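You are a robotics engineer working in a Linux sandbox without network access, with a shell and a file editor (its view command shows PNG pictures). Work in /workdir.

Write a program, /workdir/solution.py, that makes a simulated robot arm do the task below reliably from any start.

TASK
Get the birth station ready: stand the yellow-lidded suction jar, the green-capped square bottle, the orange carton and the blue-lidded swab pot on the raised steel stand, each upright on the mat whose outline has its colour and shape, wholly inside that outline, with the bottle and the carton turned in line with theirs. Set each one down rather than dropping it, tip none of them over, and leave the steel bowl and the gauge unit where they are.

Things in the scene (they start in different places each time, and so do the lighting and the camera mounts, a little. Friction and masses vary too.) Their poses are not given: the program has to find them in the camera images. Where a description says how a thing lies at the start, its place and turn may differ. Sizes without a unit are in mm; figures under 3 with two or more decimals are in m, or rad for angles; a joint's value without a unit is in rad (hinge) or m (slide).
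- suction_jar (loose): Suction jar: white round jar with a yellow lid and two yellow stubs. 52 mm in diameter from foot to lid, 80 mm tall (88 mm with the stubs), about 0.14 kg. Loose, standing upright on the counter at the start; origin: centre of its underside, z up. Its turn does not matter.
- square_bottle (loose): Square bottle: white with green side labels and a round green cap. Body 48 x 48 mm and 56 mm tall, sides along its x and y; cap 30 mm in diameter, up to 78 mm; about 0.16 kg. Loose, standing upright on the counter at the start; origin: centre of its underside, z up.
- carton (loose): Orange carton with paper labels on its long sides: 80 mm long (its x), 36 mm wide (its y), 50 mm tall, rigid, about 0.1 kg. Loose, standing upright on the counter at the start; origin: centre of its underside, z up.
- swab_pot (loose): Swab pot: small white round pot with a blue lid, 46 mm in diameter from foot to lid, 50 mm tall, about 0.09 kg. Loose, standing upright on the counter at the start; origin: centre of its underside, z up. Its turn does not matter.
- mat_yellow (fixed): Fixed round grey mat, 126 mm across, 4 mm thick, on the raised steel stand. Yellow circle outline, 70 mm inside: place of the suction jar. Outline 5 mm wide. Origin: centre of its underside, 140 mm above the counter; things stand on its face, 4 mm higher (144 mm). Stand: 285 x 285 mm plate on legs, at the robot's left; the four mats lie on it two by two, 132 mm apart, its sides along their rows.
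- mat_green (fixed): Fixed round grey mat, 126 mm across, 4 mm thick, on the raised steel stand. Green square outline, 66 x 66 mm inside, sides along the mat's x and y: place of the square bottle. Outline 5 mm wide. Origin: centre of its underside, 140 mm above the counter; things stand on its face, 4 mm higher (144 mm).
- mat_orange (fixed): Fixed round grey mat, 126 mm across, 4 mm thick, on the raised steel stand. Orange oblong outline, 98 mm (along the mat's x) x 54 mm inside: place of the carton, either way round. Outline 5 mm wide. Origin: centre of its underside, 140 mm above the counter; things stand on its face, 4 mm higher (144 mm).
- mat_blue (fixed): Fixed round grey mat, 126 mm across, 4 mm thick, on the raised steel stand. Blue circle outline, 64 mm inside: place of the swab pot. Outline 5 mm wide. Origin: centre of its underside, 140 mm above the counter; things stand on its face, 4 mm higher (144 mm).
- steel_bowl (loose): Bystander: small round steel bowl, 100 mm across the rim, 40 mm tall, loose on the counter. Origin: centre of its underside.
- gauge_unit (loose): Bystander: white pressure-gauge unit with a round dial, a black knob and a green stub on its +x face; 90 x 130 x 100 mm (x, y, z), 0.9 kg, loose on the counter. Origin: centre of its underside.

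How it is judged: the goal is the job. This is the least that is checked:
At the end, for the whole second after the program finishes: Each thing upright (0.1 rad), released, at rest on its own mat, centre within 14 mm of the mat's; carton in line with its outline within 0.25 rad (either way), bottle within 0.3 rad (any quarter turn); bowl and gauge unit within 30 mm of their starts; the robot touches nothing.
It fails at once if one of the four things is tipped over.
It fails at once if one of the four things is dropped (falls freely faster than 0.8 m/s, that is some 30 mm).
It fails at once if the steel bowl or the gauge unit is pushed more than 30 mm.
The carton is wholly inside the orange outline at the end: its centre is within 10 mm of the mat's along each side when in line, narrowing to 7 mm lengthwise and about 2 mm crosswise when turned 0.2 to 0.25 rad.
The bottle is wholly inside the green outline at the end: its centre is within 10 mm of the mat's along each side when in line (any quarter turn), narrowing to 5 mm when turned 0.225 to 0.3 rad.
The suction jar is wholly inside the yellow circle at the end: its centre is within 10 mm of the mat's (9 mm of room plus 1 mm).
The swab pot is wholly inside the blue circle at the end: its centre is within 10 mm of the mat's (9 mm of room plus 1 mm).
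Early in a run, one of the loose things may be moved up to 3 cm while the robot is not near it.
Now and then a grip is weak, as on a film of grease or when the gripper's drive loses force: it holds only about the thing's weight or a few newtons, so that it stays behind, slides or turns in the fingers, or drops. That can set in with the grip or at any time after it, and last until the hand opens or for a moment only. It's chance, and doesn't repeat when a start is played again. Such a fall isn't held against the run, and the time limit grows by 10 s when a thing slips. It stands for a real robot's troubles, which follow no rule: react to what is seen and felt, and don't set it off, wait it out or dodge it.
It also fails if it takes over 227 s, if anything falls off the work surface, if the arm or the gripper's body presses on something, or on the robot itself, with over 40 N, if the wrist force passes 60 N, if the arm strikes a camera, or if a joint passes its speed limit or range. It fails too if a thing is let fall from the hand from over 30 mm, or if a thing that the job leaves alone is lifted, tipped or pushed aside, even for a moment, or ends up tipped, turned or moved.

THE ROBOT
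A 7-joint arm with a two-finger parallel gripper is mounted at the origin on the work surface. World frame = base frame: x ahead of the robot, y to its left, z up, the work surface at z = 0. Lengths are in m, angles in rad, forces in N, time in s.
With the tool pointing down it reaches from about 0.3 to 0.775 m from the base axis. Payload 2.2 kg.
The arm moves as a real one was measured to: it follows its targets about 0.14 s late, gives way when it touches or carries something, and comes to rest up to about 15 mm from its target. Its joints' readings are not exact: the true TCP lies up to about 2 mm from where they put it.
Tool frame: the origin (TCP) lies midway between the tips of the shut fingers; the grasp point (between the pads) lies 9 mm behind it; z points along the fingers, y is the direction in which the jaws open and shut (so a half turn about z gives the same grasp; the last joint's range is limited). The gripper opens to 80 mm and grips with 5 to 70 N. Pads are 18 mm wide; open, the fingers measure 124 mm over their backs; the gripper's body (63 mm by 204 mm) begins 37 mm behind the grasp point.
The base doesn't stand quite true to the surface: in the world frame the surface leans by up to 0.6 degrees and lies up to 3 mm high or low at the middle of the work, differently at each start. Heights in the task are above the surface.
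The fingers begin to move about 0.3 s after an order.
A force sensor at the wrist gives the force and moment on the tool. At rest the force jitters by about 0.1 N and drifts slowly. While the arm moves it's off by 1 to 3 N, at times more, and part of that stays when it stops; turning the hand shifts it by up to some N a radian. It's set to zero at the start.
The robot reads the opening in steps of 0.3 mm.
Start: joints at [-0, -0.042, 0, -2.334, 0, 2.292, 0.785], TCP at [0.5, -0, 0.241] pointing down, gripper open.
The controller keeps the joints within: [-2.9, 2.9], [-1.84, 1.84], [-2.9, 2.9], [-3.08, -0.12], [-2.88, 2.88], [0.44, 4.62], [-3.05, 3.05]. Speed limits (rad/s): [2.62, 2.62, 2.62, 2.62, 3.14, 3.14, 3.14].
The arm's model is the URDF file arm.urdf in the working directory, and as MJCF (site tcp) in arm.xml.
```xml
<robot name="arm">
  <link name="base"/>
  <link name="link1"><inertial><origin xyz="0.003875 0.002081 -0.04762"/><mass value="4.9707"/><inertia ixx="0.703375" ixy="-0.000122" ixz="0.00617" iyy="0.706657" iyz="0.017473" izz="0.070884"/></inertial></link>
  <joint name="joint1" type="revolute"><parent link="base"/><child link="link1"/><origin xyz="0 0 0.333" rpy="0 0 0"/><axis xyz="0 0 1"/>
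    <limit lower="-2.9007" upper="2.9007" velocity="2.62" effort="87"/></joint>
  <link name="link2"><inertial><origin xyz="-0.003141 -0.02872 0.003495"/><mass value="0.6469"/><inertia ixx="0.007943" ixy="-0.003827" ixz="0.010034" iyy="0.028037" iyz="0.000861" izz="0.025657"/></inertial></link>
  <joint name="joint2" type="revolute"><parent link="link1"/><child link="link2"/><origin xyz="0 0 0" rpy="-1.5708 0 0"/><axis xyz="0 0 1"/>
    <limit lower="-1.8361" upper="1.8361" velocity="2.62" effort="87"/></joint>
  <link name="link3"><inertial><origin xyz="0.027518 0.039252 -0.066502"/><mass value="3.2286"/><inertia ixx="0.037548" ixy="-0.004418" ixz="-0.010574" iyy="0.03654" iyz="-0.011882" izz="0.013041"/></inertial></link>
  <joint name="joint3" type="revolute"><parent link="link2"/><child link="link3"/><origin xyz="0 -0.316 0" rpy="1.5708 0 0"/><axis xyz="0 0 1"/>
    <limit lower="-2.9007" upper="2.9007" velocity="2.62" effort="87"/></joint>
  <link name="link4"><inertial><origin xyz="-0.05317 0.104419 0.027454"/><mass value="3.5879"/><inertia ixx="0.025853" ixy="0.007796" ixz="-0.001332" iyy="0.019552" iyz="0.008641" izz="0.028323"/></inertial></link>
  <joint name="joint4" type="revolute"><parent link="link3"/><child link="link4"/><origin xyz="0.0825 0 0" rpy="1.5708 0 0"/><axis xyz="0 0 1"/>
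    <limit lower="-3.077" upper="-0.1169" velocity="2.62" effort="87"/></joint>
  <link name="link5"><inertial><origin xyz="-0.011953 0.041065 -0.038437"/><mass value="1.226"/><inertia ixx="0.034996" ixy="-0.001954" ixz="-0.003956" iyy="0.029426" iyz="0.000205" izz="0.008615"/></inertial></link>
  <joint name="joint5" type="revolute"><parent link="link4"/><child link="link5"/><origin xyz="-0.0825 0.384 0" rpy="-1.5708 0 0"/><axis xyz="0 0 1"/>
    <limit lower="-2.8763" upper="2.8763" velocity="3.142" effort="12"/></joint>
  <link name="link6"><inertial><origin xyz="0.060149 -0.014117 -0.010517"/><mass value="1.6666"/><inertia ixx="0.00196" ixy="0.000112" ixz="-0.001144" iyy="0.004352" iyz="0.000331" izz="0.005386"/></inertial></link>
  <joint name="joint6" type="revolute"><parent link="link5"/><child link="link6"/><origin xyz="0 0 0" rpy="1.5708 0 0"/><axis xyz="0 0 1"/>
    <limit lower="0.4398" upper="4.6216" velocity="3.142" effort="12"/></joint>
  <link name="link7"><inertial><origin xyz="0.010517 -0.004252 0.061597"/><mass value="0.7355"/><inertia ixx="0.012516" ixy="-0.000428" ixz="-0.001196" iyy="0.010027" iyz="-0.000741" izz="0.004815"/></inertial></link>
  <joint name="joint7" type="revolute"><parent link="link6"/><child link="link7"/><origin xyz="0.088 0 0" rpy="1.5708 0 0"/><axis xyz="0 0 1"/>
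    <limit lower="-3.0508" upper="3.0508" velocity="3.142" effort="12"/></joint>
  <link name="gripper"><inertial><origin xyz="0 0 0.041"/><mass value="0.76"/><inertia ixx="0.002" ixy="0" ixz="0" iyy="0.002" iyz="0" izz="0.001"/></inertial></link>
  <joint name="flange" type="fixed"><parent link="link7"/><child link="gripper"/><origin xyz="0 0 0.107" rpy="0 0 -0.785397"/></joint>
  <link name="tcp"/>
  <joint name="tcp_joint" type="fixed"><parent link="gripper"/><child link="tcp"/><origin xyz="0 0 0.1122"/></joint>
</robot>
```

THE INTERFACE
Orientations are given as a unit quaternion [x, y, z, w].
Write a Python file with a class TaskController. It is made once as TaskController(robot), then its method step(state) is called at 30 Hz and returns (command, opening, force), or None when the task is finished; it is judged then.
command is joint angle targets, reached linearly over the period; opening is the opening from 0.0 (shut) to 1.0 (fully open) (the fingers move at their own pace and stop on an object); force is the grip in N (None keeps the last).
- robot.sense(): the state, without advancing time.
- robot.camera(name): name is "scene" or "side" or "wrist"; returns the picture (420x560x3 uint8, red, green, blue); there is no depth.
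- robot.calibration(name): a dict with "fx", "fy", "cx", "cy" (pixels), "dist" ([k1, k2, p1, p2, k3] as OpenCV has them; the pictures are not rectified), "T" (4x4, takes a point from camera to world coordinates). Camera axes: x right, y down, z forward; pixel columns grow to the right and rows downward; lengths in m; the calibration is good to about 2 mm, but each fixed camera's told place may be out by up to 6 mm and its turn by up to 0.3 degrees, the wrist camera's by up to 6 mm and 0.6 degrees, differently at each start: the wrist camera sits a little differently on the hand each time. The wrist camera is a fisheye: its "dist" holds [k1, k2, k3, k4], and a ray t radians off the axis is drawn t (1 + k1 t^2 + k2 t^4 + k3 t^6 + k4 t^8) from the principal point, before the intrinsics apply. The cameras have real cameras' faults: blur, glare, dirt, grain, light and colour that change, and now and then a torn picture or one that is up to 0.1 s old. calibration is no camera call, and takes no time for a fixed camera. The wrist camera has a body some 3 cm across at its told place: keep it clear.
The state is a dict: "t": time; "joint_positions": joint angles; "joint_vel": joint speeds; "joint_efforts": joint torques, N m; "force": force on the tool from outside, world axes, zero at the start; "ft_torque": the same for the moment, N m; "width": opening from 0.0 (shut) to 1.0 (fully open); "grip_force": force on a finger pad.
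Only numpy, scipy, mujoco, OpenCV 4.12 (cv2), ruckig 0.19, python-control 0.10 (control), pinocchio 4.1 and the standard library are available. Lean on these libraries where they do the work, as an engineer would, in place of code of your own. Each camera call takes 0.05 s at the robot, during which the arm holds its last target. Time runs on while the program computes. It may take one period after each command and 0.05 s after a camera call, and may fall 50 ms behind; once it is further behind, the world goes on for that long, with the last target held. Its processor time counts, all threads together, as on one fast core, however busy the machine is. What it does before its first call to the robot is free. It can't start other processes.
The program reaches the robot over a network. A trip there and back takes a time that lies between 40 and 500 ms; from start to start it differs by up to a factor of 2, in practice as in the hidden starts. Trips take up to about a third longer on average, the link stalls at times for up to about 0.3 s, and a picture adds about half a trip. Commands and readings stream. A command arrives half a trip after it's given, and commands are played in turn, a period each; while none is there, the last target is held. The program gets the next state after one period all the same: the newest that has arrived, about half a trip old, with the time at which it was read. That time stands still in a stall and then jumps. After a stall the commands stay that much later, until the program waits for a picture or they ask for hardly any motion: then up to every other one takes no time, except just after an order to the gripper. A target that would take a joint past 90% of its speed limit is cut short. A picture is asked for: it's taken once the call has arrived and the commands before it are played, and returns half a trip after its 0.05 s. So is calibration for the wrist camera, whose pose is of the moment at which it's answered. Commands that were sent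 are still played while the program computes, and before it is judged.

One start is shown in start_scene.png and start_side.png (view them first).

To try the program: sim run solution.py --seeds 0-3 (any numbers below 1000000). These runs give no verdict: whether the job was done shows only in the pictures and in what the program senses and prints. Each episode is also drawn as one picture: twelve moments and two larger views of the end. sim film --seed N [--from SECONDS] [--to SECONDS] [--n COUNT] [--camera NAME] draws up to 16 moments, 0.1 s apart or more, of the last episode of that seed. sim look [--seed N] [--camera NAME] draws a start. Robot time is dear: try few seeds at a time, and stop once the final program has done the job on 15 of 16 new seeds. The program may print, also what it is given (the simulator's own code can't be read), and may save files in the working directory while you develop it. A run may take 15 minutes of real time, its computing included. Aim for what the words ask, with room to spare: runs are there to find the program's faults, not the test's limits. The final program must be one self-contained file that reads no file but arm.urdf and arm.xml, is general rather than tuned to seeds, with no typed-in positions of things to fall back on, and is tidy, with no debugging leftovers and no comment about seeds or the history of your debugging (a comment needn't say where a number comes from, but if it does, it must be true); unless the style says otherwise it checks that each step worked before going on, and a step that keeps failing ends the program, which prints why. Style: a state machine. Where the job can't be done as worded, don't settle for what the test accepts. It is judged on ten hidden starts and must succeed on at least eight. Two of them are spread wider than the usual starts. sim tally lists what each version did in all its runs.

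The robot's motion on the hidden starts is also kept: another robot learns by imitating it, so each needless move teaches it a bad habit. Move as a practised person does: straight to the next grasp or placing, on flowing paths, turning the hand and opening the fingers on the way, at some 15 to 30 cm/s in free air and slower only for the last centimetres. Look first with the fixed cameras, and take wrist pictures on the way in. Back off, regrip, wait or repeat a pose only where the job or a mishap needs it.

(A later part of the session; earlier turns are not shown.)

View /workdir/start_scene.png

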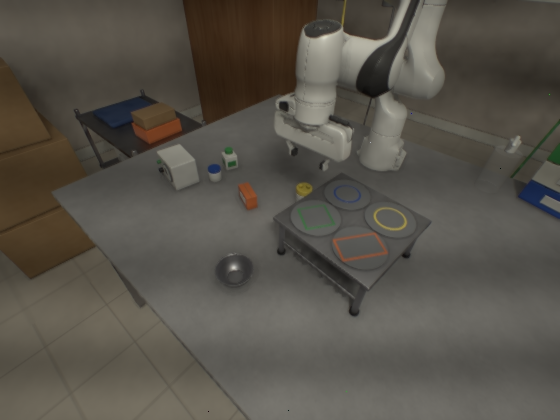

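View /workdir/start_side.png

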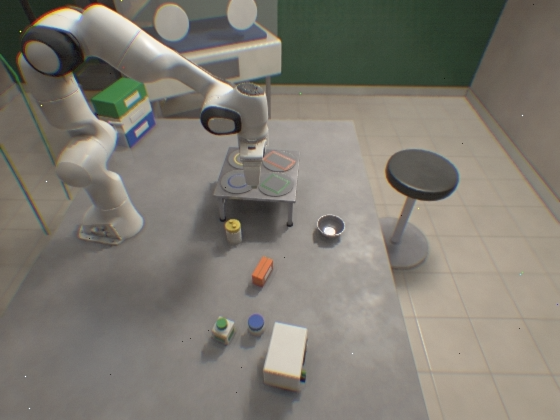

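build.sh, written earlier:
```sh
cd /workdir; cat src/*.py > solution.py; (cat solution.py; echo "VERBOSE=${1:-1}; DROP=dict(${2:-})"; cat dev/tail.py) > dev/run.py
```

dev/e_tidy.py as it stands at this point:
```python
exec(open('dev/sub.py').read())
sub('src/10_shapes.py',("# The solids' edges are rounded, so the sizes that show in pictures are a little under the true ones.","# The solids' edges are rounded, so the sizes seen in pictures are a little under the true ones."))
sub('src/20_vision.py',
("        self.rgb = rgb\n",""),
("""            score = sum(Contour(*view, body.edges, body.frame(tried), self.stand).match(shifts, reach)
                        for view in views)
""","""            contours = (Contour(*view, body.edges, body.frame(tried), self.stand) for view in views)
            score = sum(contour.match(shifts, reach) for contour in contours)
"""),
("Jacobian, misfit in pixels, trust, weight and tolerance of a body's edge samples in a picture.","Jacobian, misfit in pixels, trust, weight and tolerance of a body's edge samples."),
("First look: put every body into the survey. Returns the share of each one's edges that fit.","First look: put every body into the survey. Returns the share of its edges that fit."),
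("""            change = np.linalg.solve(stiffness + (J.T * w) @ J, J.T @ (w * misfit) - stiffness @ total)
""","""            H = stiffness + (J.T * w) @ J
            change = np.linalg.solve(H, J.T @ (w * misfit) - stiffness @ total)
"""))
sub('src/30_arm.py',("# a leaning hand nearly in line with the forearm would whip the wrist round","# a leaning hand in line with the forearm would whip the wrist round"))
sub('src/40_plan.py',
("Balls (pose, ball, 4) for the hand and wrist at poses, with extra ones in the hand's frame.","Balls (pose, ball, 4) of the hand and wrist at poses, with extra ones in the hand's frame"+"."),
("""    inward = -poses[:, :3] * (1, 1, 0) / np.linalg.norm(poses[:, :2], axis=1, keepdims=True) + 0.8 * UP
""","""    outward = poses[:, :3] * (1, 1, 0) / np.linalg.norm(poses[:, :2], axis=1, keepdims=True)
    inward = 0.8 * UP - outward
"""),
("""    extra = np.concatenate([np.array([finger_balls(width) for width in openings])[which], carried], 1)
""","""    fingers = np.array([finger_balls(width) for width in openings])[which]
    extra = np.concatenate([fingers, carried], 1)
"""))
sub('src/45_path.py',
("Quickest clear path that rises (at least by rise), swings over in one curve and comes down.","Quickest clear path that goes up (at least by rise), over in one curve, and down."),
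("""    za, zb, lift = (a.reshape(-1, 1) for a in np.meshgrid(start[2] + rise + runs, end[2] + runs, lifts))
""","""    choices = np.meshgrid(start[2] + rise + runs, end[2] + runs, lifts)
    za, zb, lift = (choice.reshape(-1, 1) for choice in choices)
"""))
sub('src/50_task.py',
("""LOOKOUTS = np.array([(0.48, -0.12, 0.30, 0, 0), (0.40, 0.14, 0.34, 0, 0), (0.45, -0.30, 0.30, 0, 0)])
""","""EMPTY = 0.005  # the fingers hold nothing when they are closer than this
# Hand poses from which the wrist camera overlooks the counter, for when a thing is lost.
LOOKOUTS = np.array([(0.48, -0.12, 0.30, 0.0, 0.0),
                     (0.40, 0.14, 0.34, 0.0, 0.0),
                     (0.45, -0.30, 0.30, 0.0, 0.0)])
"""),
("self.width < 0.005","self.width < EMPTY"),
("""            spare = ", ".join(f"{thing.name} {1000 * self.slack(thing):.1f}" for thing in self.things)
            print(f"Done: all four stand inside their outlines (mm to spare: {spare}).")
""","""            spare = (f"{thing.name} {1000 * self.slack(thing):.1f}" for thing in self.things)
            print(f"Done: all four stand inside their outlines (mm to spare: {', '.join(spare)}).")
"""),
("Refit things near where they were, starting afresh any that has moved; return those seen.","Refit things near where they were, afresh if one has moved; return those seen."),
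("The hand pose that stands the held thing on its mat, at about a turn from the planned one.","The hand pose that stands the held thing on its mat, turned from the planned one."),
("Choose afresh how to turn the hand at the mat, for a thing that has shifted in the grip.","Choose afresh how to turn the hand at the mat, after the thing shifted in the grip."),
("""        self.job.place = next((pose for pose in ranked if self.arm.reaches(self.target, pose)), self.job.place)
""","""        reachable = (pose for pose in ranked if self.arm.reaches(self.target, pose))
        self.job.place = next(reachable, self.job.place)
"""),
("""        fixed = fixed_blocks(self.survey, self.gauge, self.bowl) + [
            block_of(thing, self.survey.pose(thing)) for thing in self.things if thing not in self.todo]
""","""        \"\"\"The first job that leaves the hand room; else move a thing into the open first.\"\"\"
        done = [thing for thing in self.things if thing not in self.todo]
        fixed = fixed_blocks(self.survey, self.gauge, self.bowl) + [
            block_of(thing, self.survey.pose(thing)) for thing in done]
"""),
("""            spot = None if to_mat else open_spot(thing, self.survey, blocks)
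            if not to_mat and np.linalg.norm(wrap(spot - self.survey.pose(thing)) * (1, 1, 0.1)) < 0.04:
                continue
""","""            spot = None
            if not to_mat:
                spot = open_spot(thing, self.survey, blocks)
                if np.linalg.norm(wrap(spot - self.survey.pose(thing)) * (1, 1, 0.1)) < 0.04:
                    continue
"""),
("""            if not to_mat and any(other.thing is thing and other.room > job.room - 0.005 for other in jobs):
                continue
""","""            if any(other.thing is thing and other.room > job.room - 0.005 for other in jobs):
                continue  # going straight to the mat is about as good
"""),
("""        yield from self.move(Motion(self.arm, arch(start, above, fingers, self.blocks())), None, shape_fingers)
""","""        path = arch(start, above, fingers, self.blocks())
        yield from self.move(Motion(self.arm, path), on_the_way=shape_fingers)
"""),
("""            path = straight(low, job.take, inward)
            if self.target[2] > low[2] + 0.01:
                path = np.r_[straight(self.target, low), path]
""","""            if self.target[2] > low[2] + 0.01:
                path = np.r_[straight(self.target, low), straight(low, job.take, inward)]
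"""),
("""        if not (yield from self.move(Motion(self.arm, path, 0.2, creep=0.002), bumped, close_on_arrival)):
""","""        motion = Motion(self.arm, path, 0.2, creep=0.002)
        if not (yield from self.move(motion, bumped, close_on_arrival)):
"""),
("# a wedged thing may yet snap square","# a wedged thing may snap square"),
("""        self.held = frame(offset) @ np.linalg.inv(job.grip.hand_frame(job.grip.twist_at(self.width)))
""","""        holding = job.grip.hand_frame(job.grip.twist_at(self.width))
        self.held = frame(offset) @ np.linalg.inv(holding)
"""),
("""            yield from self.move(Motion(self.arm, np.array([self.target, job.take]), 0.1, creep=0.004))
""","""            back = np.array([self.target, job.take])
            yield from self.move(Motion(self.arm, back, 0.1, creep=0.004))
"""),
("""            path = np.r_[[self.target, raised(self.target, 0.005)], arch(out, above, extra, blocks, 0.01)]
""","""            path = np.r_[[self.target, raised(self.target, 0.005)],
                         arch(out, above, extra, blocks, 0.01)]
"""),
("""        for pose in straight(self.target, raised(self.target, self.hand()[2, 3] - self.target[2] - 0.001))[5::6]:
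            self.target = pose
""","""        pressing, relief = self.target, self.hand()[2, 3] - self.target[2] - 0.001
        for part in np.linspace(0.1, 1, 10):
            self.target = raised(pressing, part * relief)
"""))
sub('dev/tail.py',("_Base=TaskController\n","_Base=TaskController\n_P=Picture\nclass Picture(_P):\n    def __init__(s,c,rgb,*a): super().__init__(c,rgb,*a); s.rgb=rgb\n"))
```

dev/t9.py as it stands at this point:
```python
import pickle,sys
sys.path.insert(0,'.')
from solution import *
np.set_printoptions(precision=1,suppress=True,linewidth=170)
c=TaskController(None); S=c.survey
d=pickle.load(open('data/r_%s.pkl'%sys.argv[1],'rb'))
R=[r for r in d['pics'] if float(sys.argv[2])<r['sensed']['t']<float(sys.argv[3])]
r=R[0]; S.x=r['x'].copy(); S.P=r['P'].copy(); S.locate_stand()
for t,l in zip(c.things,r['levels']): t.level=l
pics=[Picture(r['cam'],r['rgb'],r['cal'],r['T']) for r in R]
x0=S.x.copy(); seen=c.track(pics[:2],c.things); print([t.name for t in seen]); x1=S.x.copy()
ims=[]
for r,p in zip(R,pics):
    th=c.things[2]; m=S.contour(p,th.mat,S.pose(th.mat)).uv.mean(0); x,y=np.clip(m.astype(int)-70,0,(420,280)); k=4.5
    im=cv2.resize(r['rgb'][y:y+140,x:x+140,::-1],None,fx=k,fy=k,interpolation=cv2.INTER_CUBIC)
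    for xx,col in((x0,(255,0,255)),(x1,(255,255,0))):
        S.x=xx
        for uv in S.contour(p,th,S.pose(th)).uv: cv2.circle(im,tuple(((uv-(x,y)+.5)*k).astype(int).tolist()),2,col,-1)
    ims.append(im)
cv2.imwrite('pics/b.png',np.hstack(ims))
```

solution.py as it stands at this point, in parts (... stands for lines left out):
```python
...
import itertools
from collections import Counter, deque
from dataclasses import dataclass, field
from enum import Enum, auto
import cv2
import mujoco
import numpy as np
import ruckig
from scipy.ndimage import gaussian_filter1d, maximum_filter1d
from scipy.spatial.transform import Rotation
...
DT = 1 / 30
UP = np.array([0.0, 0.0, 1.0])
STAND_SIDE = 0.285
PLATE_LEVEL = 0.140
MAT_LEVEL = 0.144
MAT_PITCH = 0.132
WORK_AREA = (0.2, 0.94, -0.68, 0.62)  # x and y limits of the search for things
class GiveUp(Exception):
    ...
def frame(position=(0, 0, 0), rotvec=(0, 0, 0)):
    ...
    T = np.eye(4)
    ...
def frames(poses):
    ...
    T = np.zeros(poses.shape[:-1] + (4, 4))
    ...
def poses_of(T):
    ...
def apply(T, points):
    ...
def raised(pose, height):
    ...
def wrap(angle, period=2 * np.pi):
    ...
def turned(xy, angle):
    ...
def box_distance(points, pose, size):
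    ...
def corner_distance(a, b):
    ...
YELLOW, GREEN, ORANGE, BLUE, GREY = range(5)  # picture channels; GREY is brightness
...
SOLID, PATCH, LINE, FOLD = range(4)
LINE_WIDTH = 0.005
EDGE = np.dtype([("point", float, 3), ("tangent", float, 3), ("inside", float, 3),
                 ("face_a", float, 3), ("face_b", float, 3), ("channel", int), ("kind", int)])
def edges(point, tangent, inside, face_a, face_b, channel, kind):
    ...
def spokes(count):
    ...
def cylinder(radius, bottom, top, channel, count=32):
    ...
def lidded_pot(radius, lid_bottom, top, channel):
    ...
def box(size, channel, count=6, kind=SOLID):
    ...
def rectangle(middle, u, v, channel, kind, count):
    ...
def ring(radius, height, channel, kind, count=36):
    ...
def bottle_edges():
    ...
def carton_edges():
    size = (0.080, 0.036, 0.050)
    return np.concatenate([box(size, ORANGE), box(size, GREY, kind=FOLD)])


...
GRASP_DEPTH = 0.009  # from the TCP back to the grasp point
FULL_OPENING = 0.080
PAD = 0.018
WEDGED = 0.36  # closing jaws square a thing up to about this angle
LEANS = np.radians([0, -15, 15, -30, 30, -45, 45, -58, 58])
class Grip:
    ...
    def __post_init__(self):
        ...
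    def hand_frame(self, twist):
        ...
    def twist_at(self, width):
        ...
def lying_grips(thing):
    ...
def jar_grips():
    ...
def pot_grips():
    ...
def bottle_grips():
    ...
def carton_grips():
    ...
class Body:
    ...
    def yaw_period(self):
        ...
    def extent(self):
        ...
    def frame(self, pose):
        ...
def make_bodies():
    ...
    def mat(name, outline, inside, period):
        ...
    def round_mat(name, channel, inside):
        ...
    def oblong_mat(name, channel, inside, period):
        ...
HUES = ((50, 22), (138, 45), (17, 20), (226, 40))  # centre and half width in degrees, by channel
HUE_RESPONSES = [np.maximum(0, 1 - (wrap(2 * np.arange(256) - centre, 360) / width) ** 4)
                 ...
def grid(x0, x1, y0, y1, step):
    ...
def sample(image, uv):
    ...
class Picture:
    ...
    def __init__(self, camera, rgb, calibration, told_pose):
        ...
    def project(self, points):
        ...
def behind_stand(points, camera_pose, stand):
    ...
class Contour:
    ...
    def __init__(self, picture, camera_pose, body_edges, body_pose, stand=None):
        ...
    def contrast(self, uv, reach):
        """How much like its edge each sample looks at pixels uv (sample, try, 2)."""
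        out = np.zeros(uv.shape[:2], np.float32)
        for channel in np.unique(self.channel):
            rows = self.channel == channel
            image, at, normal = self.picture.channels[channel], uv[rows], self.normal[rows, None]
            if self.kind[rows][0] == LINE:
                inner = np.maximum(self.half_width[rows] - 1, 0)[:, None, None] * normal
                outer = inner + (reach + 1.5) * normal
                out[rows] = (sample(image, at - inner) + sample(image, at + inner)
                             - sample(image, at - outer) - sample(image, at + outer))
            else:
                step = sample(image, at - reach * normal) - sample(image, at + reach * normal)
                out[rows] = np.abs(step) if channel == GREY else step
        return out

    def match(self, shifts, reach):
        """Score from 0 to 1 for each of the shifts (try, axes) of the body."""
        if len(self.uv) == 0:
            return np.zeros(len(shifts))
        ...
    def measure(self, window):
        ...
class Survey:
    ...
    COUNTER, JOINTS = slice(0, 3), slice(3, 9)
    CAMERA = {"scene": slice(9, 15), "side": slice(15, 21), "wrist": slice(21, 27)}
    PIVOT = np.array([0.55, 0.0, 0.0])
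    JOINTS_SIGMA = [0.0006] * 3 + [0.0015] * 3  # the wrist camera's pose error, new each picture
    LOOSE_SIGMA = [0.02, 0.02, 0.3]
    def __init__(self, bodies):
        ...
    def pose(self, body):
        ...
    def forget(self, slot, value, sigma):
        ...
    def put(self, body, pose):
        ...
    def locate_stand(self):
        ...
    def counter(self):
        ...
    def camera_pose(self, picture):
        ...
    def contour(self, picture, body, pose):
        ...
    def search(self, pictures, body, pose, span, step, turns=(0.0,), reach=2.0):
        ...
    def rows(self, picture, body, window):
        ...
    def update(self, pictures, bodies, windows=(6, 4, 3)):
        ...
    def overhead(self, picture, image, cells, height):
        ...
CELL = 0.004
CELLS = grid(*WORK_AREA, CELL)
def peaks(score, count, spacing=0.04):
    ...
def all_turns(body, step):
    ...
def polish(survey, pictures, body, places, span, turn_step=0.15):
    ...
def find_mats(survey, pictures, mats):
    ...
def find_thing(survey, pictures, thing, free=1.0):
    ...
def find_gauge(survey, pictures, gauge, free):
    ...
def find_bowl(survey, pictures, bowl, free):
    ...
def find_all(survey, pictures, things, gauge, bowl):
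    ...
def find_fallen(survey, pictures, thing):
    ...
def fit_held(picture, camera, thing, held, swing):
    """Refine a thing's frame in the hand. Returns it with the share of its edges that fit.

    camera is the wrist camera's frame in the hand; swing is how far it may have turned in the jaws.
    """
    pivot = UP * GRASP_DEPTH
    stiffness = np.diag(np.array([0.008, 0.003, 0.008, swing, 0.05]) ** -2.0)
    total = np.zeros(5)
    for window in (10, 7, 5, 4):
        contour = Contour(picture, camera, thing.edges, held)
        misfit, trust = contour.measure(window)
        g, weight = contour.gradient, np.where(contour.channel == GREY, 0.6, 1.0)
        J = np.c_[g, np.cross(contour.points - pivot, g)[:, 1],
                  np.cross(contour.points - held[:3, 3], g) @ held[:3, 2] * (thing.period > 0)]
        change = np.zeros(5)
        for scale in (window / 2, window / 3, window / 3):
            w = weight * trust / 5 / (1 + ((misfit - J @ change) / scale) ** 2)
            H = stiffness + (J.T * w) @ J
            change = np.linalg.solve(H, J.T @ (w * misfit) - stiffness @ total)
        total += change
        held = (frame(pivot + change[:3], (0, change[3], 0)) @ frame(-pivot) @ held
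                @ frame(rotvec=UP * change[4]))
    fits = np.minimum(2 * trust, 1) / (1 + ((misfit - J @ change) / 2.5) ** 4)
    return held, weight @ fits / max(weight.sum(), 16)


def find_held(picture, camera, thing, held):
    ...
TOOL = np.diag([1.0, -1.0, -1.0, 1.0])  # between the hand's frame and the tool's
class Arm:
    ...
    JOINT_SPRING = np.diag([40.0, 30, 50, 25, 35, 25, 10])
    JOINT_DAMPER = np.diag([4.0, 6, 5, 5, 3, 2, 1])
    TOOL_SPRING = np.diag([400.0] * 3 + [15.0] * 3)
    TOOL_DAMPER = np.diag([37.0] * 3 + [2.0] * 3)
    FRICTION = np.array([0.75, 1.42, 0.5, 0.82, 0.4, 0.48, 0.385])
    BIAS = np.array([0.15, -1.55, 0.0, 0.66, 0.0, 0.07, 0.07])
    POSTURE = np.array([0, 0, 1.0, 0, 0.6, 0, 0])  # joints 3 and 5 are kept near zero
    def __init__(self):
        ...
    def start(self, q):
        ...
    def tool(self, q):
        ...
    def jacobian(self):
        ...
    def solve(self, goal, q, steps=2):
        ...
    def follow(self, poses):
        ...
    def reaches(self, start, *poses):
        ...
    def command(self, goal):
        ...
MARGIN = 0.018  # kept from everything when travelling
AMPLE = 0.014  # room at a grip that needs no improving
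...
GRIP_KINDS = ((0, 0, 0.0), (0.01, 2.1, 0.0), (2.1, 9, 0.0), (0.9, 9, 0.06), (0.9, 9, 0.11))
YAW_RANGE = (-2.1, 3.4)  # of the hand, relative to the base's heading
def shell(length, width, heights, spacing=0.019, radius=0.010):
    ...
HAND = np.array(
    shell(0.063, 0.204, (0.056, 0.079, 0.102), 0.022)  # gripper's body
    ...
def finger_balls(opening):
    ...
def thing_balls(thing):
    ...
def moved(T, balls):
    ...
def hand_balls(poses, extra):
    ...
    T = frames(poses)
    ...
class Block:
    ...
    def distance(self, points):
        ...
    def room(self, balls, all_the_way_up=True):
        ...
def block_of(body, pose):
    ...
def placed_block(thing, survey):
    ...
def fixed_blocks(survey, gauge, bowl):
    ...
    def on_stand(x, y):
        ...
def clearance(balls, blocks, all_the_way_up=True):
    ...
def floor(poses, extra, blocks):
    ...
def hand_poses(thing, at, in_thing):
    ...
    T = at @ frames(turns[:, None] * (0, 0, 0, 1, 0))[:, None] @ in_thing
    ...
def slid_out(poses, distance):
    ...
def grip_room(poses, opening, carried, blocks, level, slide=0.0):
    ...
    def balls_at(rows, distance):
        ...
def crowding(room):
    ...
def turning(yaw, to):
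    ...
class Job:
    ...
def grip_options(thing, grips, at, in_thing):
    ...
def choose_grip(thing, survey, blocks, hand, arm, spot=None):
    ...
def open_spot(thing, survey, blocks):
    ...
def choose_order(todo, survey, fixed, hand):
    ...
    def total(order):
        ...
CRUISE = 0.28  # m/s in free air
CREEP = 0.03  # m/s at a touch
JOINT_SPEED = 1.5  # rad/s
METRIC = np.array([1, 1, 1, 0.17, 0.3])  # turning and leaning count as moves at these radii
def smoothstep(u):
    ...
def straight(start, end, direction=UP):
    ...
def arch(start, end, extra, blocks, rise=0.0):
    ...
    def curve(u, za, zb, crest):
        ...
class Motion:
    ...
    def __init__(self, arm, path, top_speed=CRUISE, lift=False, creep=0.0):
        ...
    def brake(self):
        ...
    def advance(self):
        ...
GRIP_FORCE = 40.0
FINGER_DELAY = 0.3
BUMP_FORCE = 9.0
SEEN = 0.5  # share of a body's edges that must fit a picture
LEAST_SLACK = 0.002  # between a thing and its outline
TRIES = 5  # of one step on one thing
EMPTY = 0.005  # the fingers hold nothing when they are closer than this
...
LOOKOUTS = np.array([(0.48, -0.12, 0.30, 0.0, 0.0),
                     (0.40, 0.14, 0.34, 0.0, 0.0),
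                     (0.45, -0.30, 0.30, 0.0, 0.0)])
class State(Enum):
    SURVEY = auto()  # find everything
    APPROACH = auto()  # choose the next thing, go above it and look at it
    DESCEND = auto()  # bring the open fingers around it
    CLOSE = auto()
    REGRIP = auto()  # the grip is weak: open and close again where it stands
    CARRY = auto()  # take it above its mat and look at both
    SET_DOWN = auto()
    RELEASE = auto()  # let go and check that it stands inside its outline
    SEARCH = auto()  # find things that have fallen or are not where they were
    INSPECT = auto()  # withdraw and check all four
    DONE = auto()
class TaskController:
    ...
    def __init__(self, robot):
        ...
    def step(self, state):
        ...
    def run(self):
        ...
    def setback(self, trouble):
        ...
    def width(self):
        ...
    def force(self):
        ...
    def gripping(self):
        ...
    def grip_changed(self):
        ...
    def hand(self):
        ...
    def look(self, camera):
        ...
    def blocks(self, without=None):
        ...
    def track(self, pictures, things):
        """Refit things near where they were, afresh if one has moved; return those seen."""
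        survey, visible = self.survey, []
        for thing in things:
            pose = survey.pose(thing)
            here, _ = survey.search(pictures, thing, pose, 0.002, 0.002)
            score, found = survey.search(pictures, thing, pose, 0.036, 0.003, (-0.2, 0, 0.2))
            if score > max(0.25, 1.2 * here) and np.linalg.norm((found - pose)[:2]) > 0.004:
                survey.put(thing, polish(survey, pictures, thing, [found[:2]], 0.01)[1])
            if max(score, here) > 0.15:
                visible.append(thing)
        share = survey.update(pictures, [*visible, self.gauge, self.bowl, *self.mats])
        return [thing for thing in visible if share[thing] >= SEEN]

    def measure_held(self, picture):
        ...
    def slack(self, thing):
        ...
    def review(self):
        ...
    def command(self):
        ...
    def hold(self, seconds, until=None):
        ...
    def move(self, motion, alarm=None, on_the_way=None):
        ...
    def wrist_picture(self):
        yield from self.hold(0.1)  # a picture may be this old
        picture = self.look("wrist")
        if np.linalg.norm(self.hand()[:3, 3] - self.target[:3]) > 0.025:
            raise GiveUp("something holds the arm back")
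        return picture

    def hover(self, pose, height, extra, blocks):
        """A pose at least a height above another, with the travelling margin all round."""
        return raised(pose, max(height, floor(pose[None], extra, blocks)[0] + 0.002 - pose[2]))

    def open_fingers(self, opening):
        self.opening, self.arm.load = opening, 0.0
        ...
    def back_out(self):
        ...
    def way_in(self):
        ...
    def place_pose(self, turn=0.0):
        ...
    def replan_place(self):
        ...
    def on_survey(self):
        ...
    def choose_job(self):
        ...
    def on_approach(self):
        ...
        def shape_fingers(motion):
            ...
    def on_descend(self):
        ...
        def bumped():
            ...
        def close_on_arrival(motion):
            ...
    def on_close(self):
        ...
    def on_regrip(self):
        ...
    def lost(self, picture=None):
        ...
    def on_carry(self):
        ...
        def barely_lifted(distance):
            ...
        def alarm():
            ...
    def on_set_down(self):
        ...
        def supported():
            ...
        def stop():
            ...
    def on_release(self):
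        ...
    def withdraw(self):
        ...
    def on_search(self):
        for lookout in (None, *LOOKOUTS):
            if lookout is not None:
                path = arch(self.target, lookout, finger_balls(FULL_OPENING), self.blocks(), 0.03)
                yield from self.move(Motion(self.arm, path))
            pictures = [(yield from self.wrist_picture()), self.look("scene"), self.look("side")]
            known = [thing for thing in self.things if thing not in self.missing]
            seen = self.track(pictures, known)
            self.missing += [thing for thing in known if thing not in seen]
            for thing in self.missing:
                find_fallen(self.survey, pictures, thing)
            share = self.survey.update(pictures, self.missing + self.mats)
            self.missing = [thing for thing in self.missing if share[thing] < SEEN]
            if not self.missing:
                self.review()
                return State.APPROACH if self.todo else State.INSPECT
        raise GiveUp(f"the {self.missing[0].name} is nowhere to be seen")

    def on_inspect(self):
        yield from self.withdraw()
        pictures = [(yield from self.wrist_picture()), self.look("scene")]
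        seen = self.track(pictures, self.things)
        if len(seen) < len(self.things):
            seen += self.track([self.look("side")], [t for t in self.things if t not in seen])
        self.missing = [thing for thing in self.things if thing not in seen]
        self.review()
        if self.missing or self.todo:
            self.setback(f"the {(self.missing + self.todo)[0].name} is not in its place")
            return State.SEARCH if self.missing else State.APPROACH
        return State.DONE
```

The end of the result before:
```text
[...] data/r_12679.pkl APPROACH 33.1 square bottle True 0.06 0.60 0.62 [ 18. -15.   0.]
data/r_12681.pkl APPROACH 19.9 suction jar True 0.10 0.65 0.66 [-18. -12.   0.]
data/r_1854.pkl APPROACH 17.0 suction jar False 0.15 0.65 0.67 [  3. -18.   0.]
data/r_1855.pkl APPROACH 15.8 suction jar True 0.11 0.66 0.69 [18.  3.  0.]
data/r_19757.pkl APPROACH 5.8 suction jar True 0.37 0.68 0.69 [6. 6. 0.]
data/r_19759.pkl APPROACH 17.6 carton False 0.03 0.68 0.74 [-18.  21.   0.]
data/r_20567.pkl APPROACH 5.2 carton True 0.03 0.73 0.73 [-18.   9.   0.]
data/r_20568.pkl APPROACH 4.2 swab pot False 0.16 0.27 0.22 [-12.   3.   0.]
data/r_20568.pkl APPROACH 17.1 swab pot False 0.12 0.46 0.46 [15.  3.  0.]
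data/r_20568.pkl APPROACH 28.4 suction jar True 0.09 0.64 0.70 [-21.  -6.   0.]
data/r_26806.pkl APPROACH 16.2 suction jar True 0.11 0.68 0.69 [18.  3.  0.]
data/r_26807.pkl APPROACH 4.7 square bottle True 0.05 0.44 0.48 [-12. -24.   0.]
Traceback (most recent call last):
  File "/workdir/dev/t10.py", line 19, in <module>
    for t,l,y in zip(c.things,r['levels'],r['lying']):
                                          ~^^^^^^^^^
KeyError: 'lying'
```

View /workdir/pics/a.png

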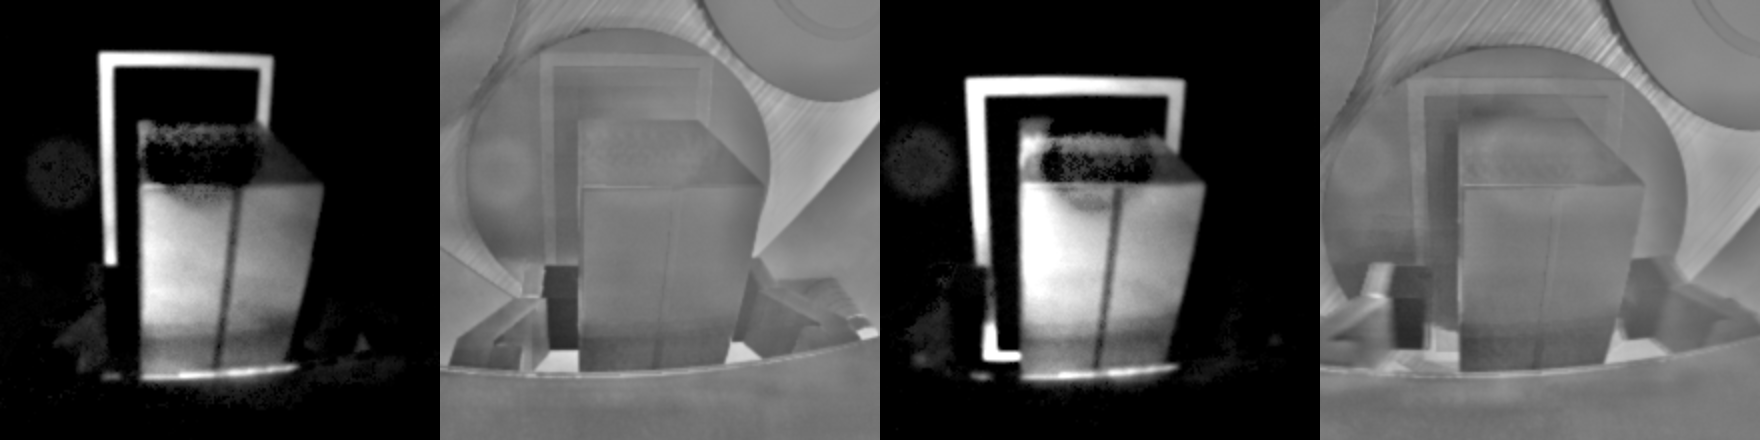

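```bash
cd /workdir && export OMP_NUM_THREADS=1 && cp solution.py dev/sol_v10.py && cat > dev/e2.py <<'EOF'
exec(open('dev/sub.py').read())
sub('src/20_vision.py',
("""                out[rows] = np.abs(step) if channel == GREY else step
        return out
""","""                out[rows] = np.abs(step) if channel == GREY else step
        folds = self.kind == FOLD
        if folds.any():  # a sheen on one face makes a step in colour, where brightness may show none
            image, across = self.picture.channels[self.channel[0]], reach * self.normal[folds, None]
            out[folds] += np.abs(sample(image, uv[folds] - across) - sample(image, uv[folds] + across))
        return out
"""))
EOF
python - <<'EOF'
exec(open('dev/sub.py').read())
sub('src/20_vision.py',
('''        out = np.zeros(uv.shape[:2], np.float32)
        for channel in np.unique(self.channel):
            rows = self.channel == channel
            image, at, normal = self.picture.channels[channel], uv[rows], self.normal[rows, None]
            if self.kind[rows][0] == LINE:
                inner = np.maximum(self.half_width[rows] - 1, 0)[:, None, None] * normal
                outer = inner + (reach + 1.5) * normal
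                out[rows] = (sample(image, at - inner) + sample(image, at + inner)
                             - sample(image, at - outer) - sample(image, at + outer))
            else:
                step = sample(image, at - reach * normal) - sample(image, at + reach * normal)
                out[rows] = np.abs(step) if channel == GREY else step
        return out
''','''        def step(channel, rows):
            image, across = self.picture.channels[channel], reach * self.normal[rows, None]
            return sample(image, uv[rows] - across) - sample(image, uv[rows] + across)

        out = np.zeros(uv.shape[:2], np.float32)
        for channel, kind in set(zip(self.channel.tolist(), self.kind.tolist())):
            rows = (self.channel == channel) & (self.kind == kind)
            if kind == LINE:
                image, at, normal = self.picture.channels[channel], uv[rows], self.normal[rows, None]
                inner = np.maximum(self.half_width[rows] - 1, 0)[:, None, None] * normal
                outer = inner + (reach + 1.5) * normal
                out[rows] = (sample(image, at - inner) + sample(image, at + inner)
                             - sample(image, at - outer) - sample(image, at + outer))
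            elif kind == FOLD:  # shading shows it in brightness, a sheen on one face in colour
                out[rows] = np.abs(step(GREY, rows)) + np.abs(step(channel, rows))
            else:
                out[rows] = np.abs(step(GREY, rows)) if channel == GREY else step(channel, rows)
        return out
'''),
("""                image, at, normal = self.picture.channels[channel], uv[rows], self.normal[rows, None]
""","""                image, at = self.picture.channels[channel], uv[rows]
                normal = self.normal[rows, None]
"""),
("np.array([0.008, 0.003, 0.008, swing, 0.05])","np.array([0.004, 0.003, 0.008, swing, 0.05])"))
sub('src/10_shapes.py',("box(size, GREY, kind=FOLD)","box(size, ORANGE, kind=FOLD)"))
sub('src/50_task.py',
("""            if score > max(0.25, 1.2 * here) and np.linalg.norm((found - pose)[:2]) > 0.004:
                survey.put(thing, polish(survey, pictures, thing, [found[:2]], 0.01)[1])
            if max(score, here) > 0.15:
""","""            elsewhere = score > max(0.35, 1.3 * here) and np.linalg.norm((found - pose)[:2]) > 0.004
            if elsewhere:
                survey.put(thing, polish(survey, pictures, thing, [found[:2]], 0.01)[1])
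            if elsewhere or here > 0.15:
"""),
("""        pictures = [(yield from self.wrist_picture()), self.look("scene")]
        seen = self.track(pictures, self.things)
        if len(seen) < len(self.things):
            seen += self.track([self.look("side")], [t for t in self.things if t not in seen])
""","""        seen = self.track((yield from self.all_pictures()), self.things)
"""),
("""            pictures = [(yield from self.wrist_picture()), self.look("scene"), self.look("side")]
""","""            pictures = yield from self.all_pictures()
"""),
("""    def hover(self""","""    def all_pictures(self):
        return [(yield from self.wrist_picture()), self.look("scene"), self.look("side")]

    def hover(self"""))
EOF
sh dev/build.sh 0; sed -i 's/c.track(pics\[:2\]/c.track(pics[:3]/' dev/t9.py; echo "print((S.pose(c.things[2])-S.pose(c.mats[2]))*1000)" >> dev/t9.py; python dev/t9.py 20567 53 58;  python dev/t8.py 20567:0:70 20568:0:60 | grep carton; ls data/r_*; for f in 12678 12679 12681 1854 1855 19757 19759 26806 26807; do python dev/t8.py $f:0:99 | grep carton; done; python dev/t8.py 20568:20:27 20567:10:14
```

View /workdir/pics/a.png

```text
['suction jar', 'square bottle', 'carton', 'swab pot']
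[   -0.8     0.2 -3145. ]
20567 CAR 11.2 w35 ok1 [-0.3 -0.5 -1.1] [  0.  -0. -11.] carton 0.99 0.99  cpu 0.01
20567 REL 13.5 w62 ok1 [ 0.1 -0.  -0.5] [-0.  0. -3.] carton 0.97 0.97  cpu 0.01
20567 CAR 60.7 w35 ok1 [ 0.6  0.9 -1.8] [ 8. -0. 14.] carton 1.00 1.00  cpu 0.01
20567 REL 63.2 w62 ok1 [-0.5  0.4 -0. ] [-1.  0. -1.] carton 0.99 0.99  cpu 0.01
20568 CAR 23.3 w35 ok1 [ 0.2  0.  -0.6] [ 0.  0. 10.] carton 0.66 0.66  cpu 0.06
20568 REL 25.5 w62 ok1 [ 2.5  0.1 -0.5] [ -0.   0. -13.] carton 0.66 0.66  cpu 0.07
data/r_12678.pkl
data/r_12679.pkl
data/r_12681.pkl
data/r_12683.pkl
data/r_1854.pkl
data/r_1855.pkl
data/r_19757.pkl
data/r_19759.pkl
data/r_19760.pkl
data/r_19761.pkl
data/r_20567.pkl
data/r_20568.pkl
data/r_26806.pkl
data/r_26807.pkl
data/r_4714.pkl
data/r_4715.pkl
data/r_7002.pkl
data/r_7003.pkl
data/r_7004.pkl
data/r_7005.pkl
12678 CAR 22.9 w36 ok1 [-0.4 -0.2 -0.3] [-0. -0. 20.] carton 0.97 0.97  cpu 0.01
12678 REL 26.6 w62 ok1 [0.  0.2 2.4] [-0.  0. -6.] carton 0.94 0.94  cpu 0.01
12679 CAR 51.7 w35 ok1 [-0.6 -1.  -1.2] [-0. -0. 15.] carton 0.99 0.99  cpu 0.02
12679 REL 54.5 w62 ok1 [-0.7 -1.2 -2.1] [-0. -0.  4.] carton 0.94 0.94  cpu 0.02
12681 CAR 51.6 w35 ok1 [-0.6 -1.1 -1.4] [ 0.  0. 25.] carton 0.96 0.96  cpu 0.01
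12681 REL 55.7 w62 ok1 [ 0.  -0.4  0.8] [ 0.  0. 11.] carton 0.94 0.94  cpu 0.01
1854 CAR 10.5 w35 ok1 [-0.8 -1.7 -0.5] [-0. -0. 27.] carton 0.99 0.99  cpu 0.01
1854 REL 13.1 w62 ok1 [-0.2 -0.1 -0.4] [ 0.  0. -1.] carton 0.94 0.94  cpu 0.01
1855 CAR 9.5 w35 ok1 [ 0.1 -1.2 -0.1] [0. 0. 9.] carton 0.97 0.97  cpu 0.02
1855 REL 12.0 w62 ok1 [ 0.2  0.1 -0.6] [0. 0. 2.] carton 0.97 0.97  cpu 0.02
19757 CAR 42.5 w35 ok1 [-0.7 -1.2 -2.3] [0. 0. 2.] carton 1.00 1.00  cpu 0.01
19757 REL 45.1 w62 ok1 [-0.1 -0.7 -0.5] [0. 0. 4.] carton 0.95 0.95  cpu 0.01
19759 CAR 34.8 w35 ok1 [-1.1 -1.6 -3.2] [-0. -0. 13.] carton 0.95 0.95  cpu 0.02
19759 REL 39.0 w62 ok1 [0.9 0.3 2.9] [0. 0. 8.] carton 0.93 0.93  cpu 0.01
26806 CAR 9.8 w35 ok1 [ 0.1 -1.  -0.3] [0. 0. 6.] carton 0.97 0.97  cpu 0.01
26806 REL 12.3 w62 ok1 [ 0.2  0.1 -0.6] [0. 0. 2.] carton 0.96 0.96  cpu 0.01
26807 CAR 21.4 w35 ok1 [-0.2  1.2  0.4] [-0. -0.  5.] carton 0.97 0.97  cpu 0.01
26807 REL 23.7 w62 ok1 [-0.1 -0.2 -0.4] [0. 0. 5.] carton 0.97 0.97  cpu 0.01
20568 CAR 23.3 w35 ok1 [ 0.2  0.  -0.6] [ 0.  0. 10.] carton 0.66 0.66  cpu 0.06
20568 REL 25.5 w62 ok1 [ 2.5  0.1 -0.5] [ -0.   0. -13.] carton 0.66 0.66  cpu 0.06
20567 CAR 11.2 w35 ok1 [-0.3 -0.5 -1.1] [  0.  -0. -11.] carton 0.99 0.99  cpu 0.02
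20567 REL 13.5 w62 ok1 [ 0.1 -0.  -0.5] [-0.  0. -3.] carton 0.97 0.97  cpu 0.02
```

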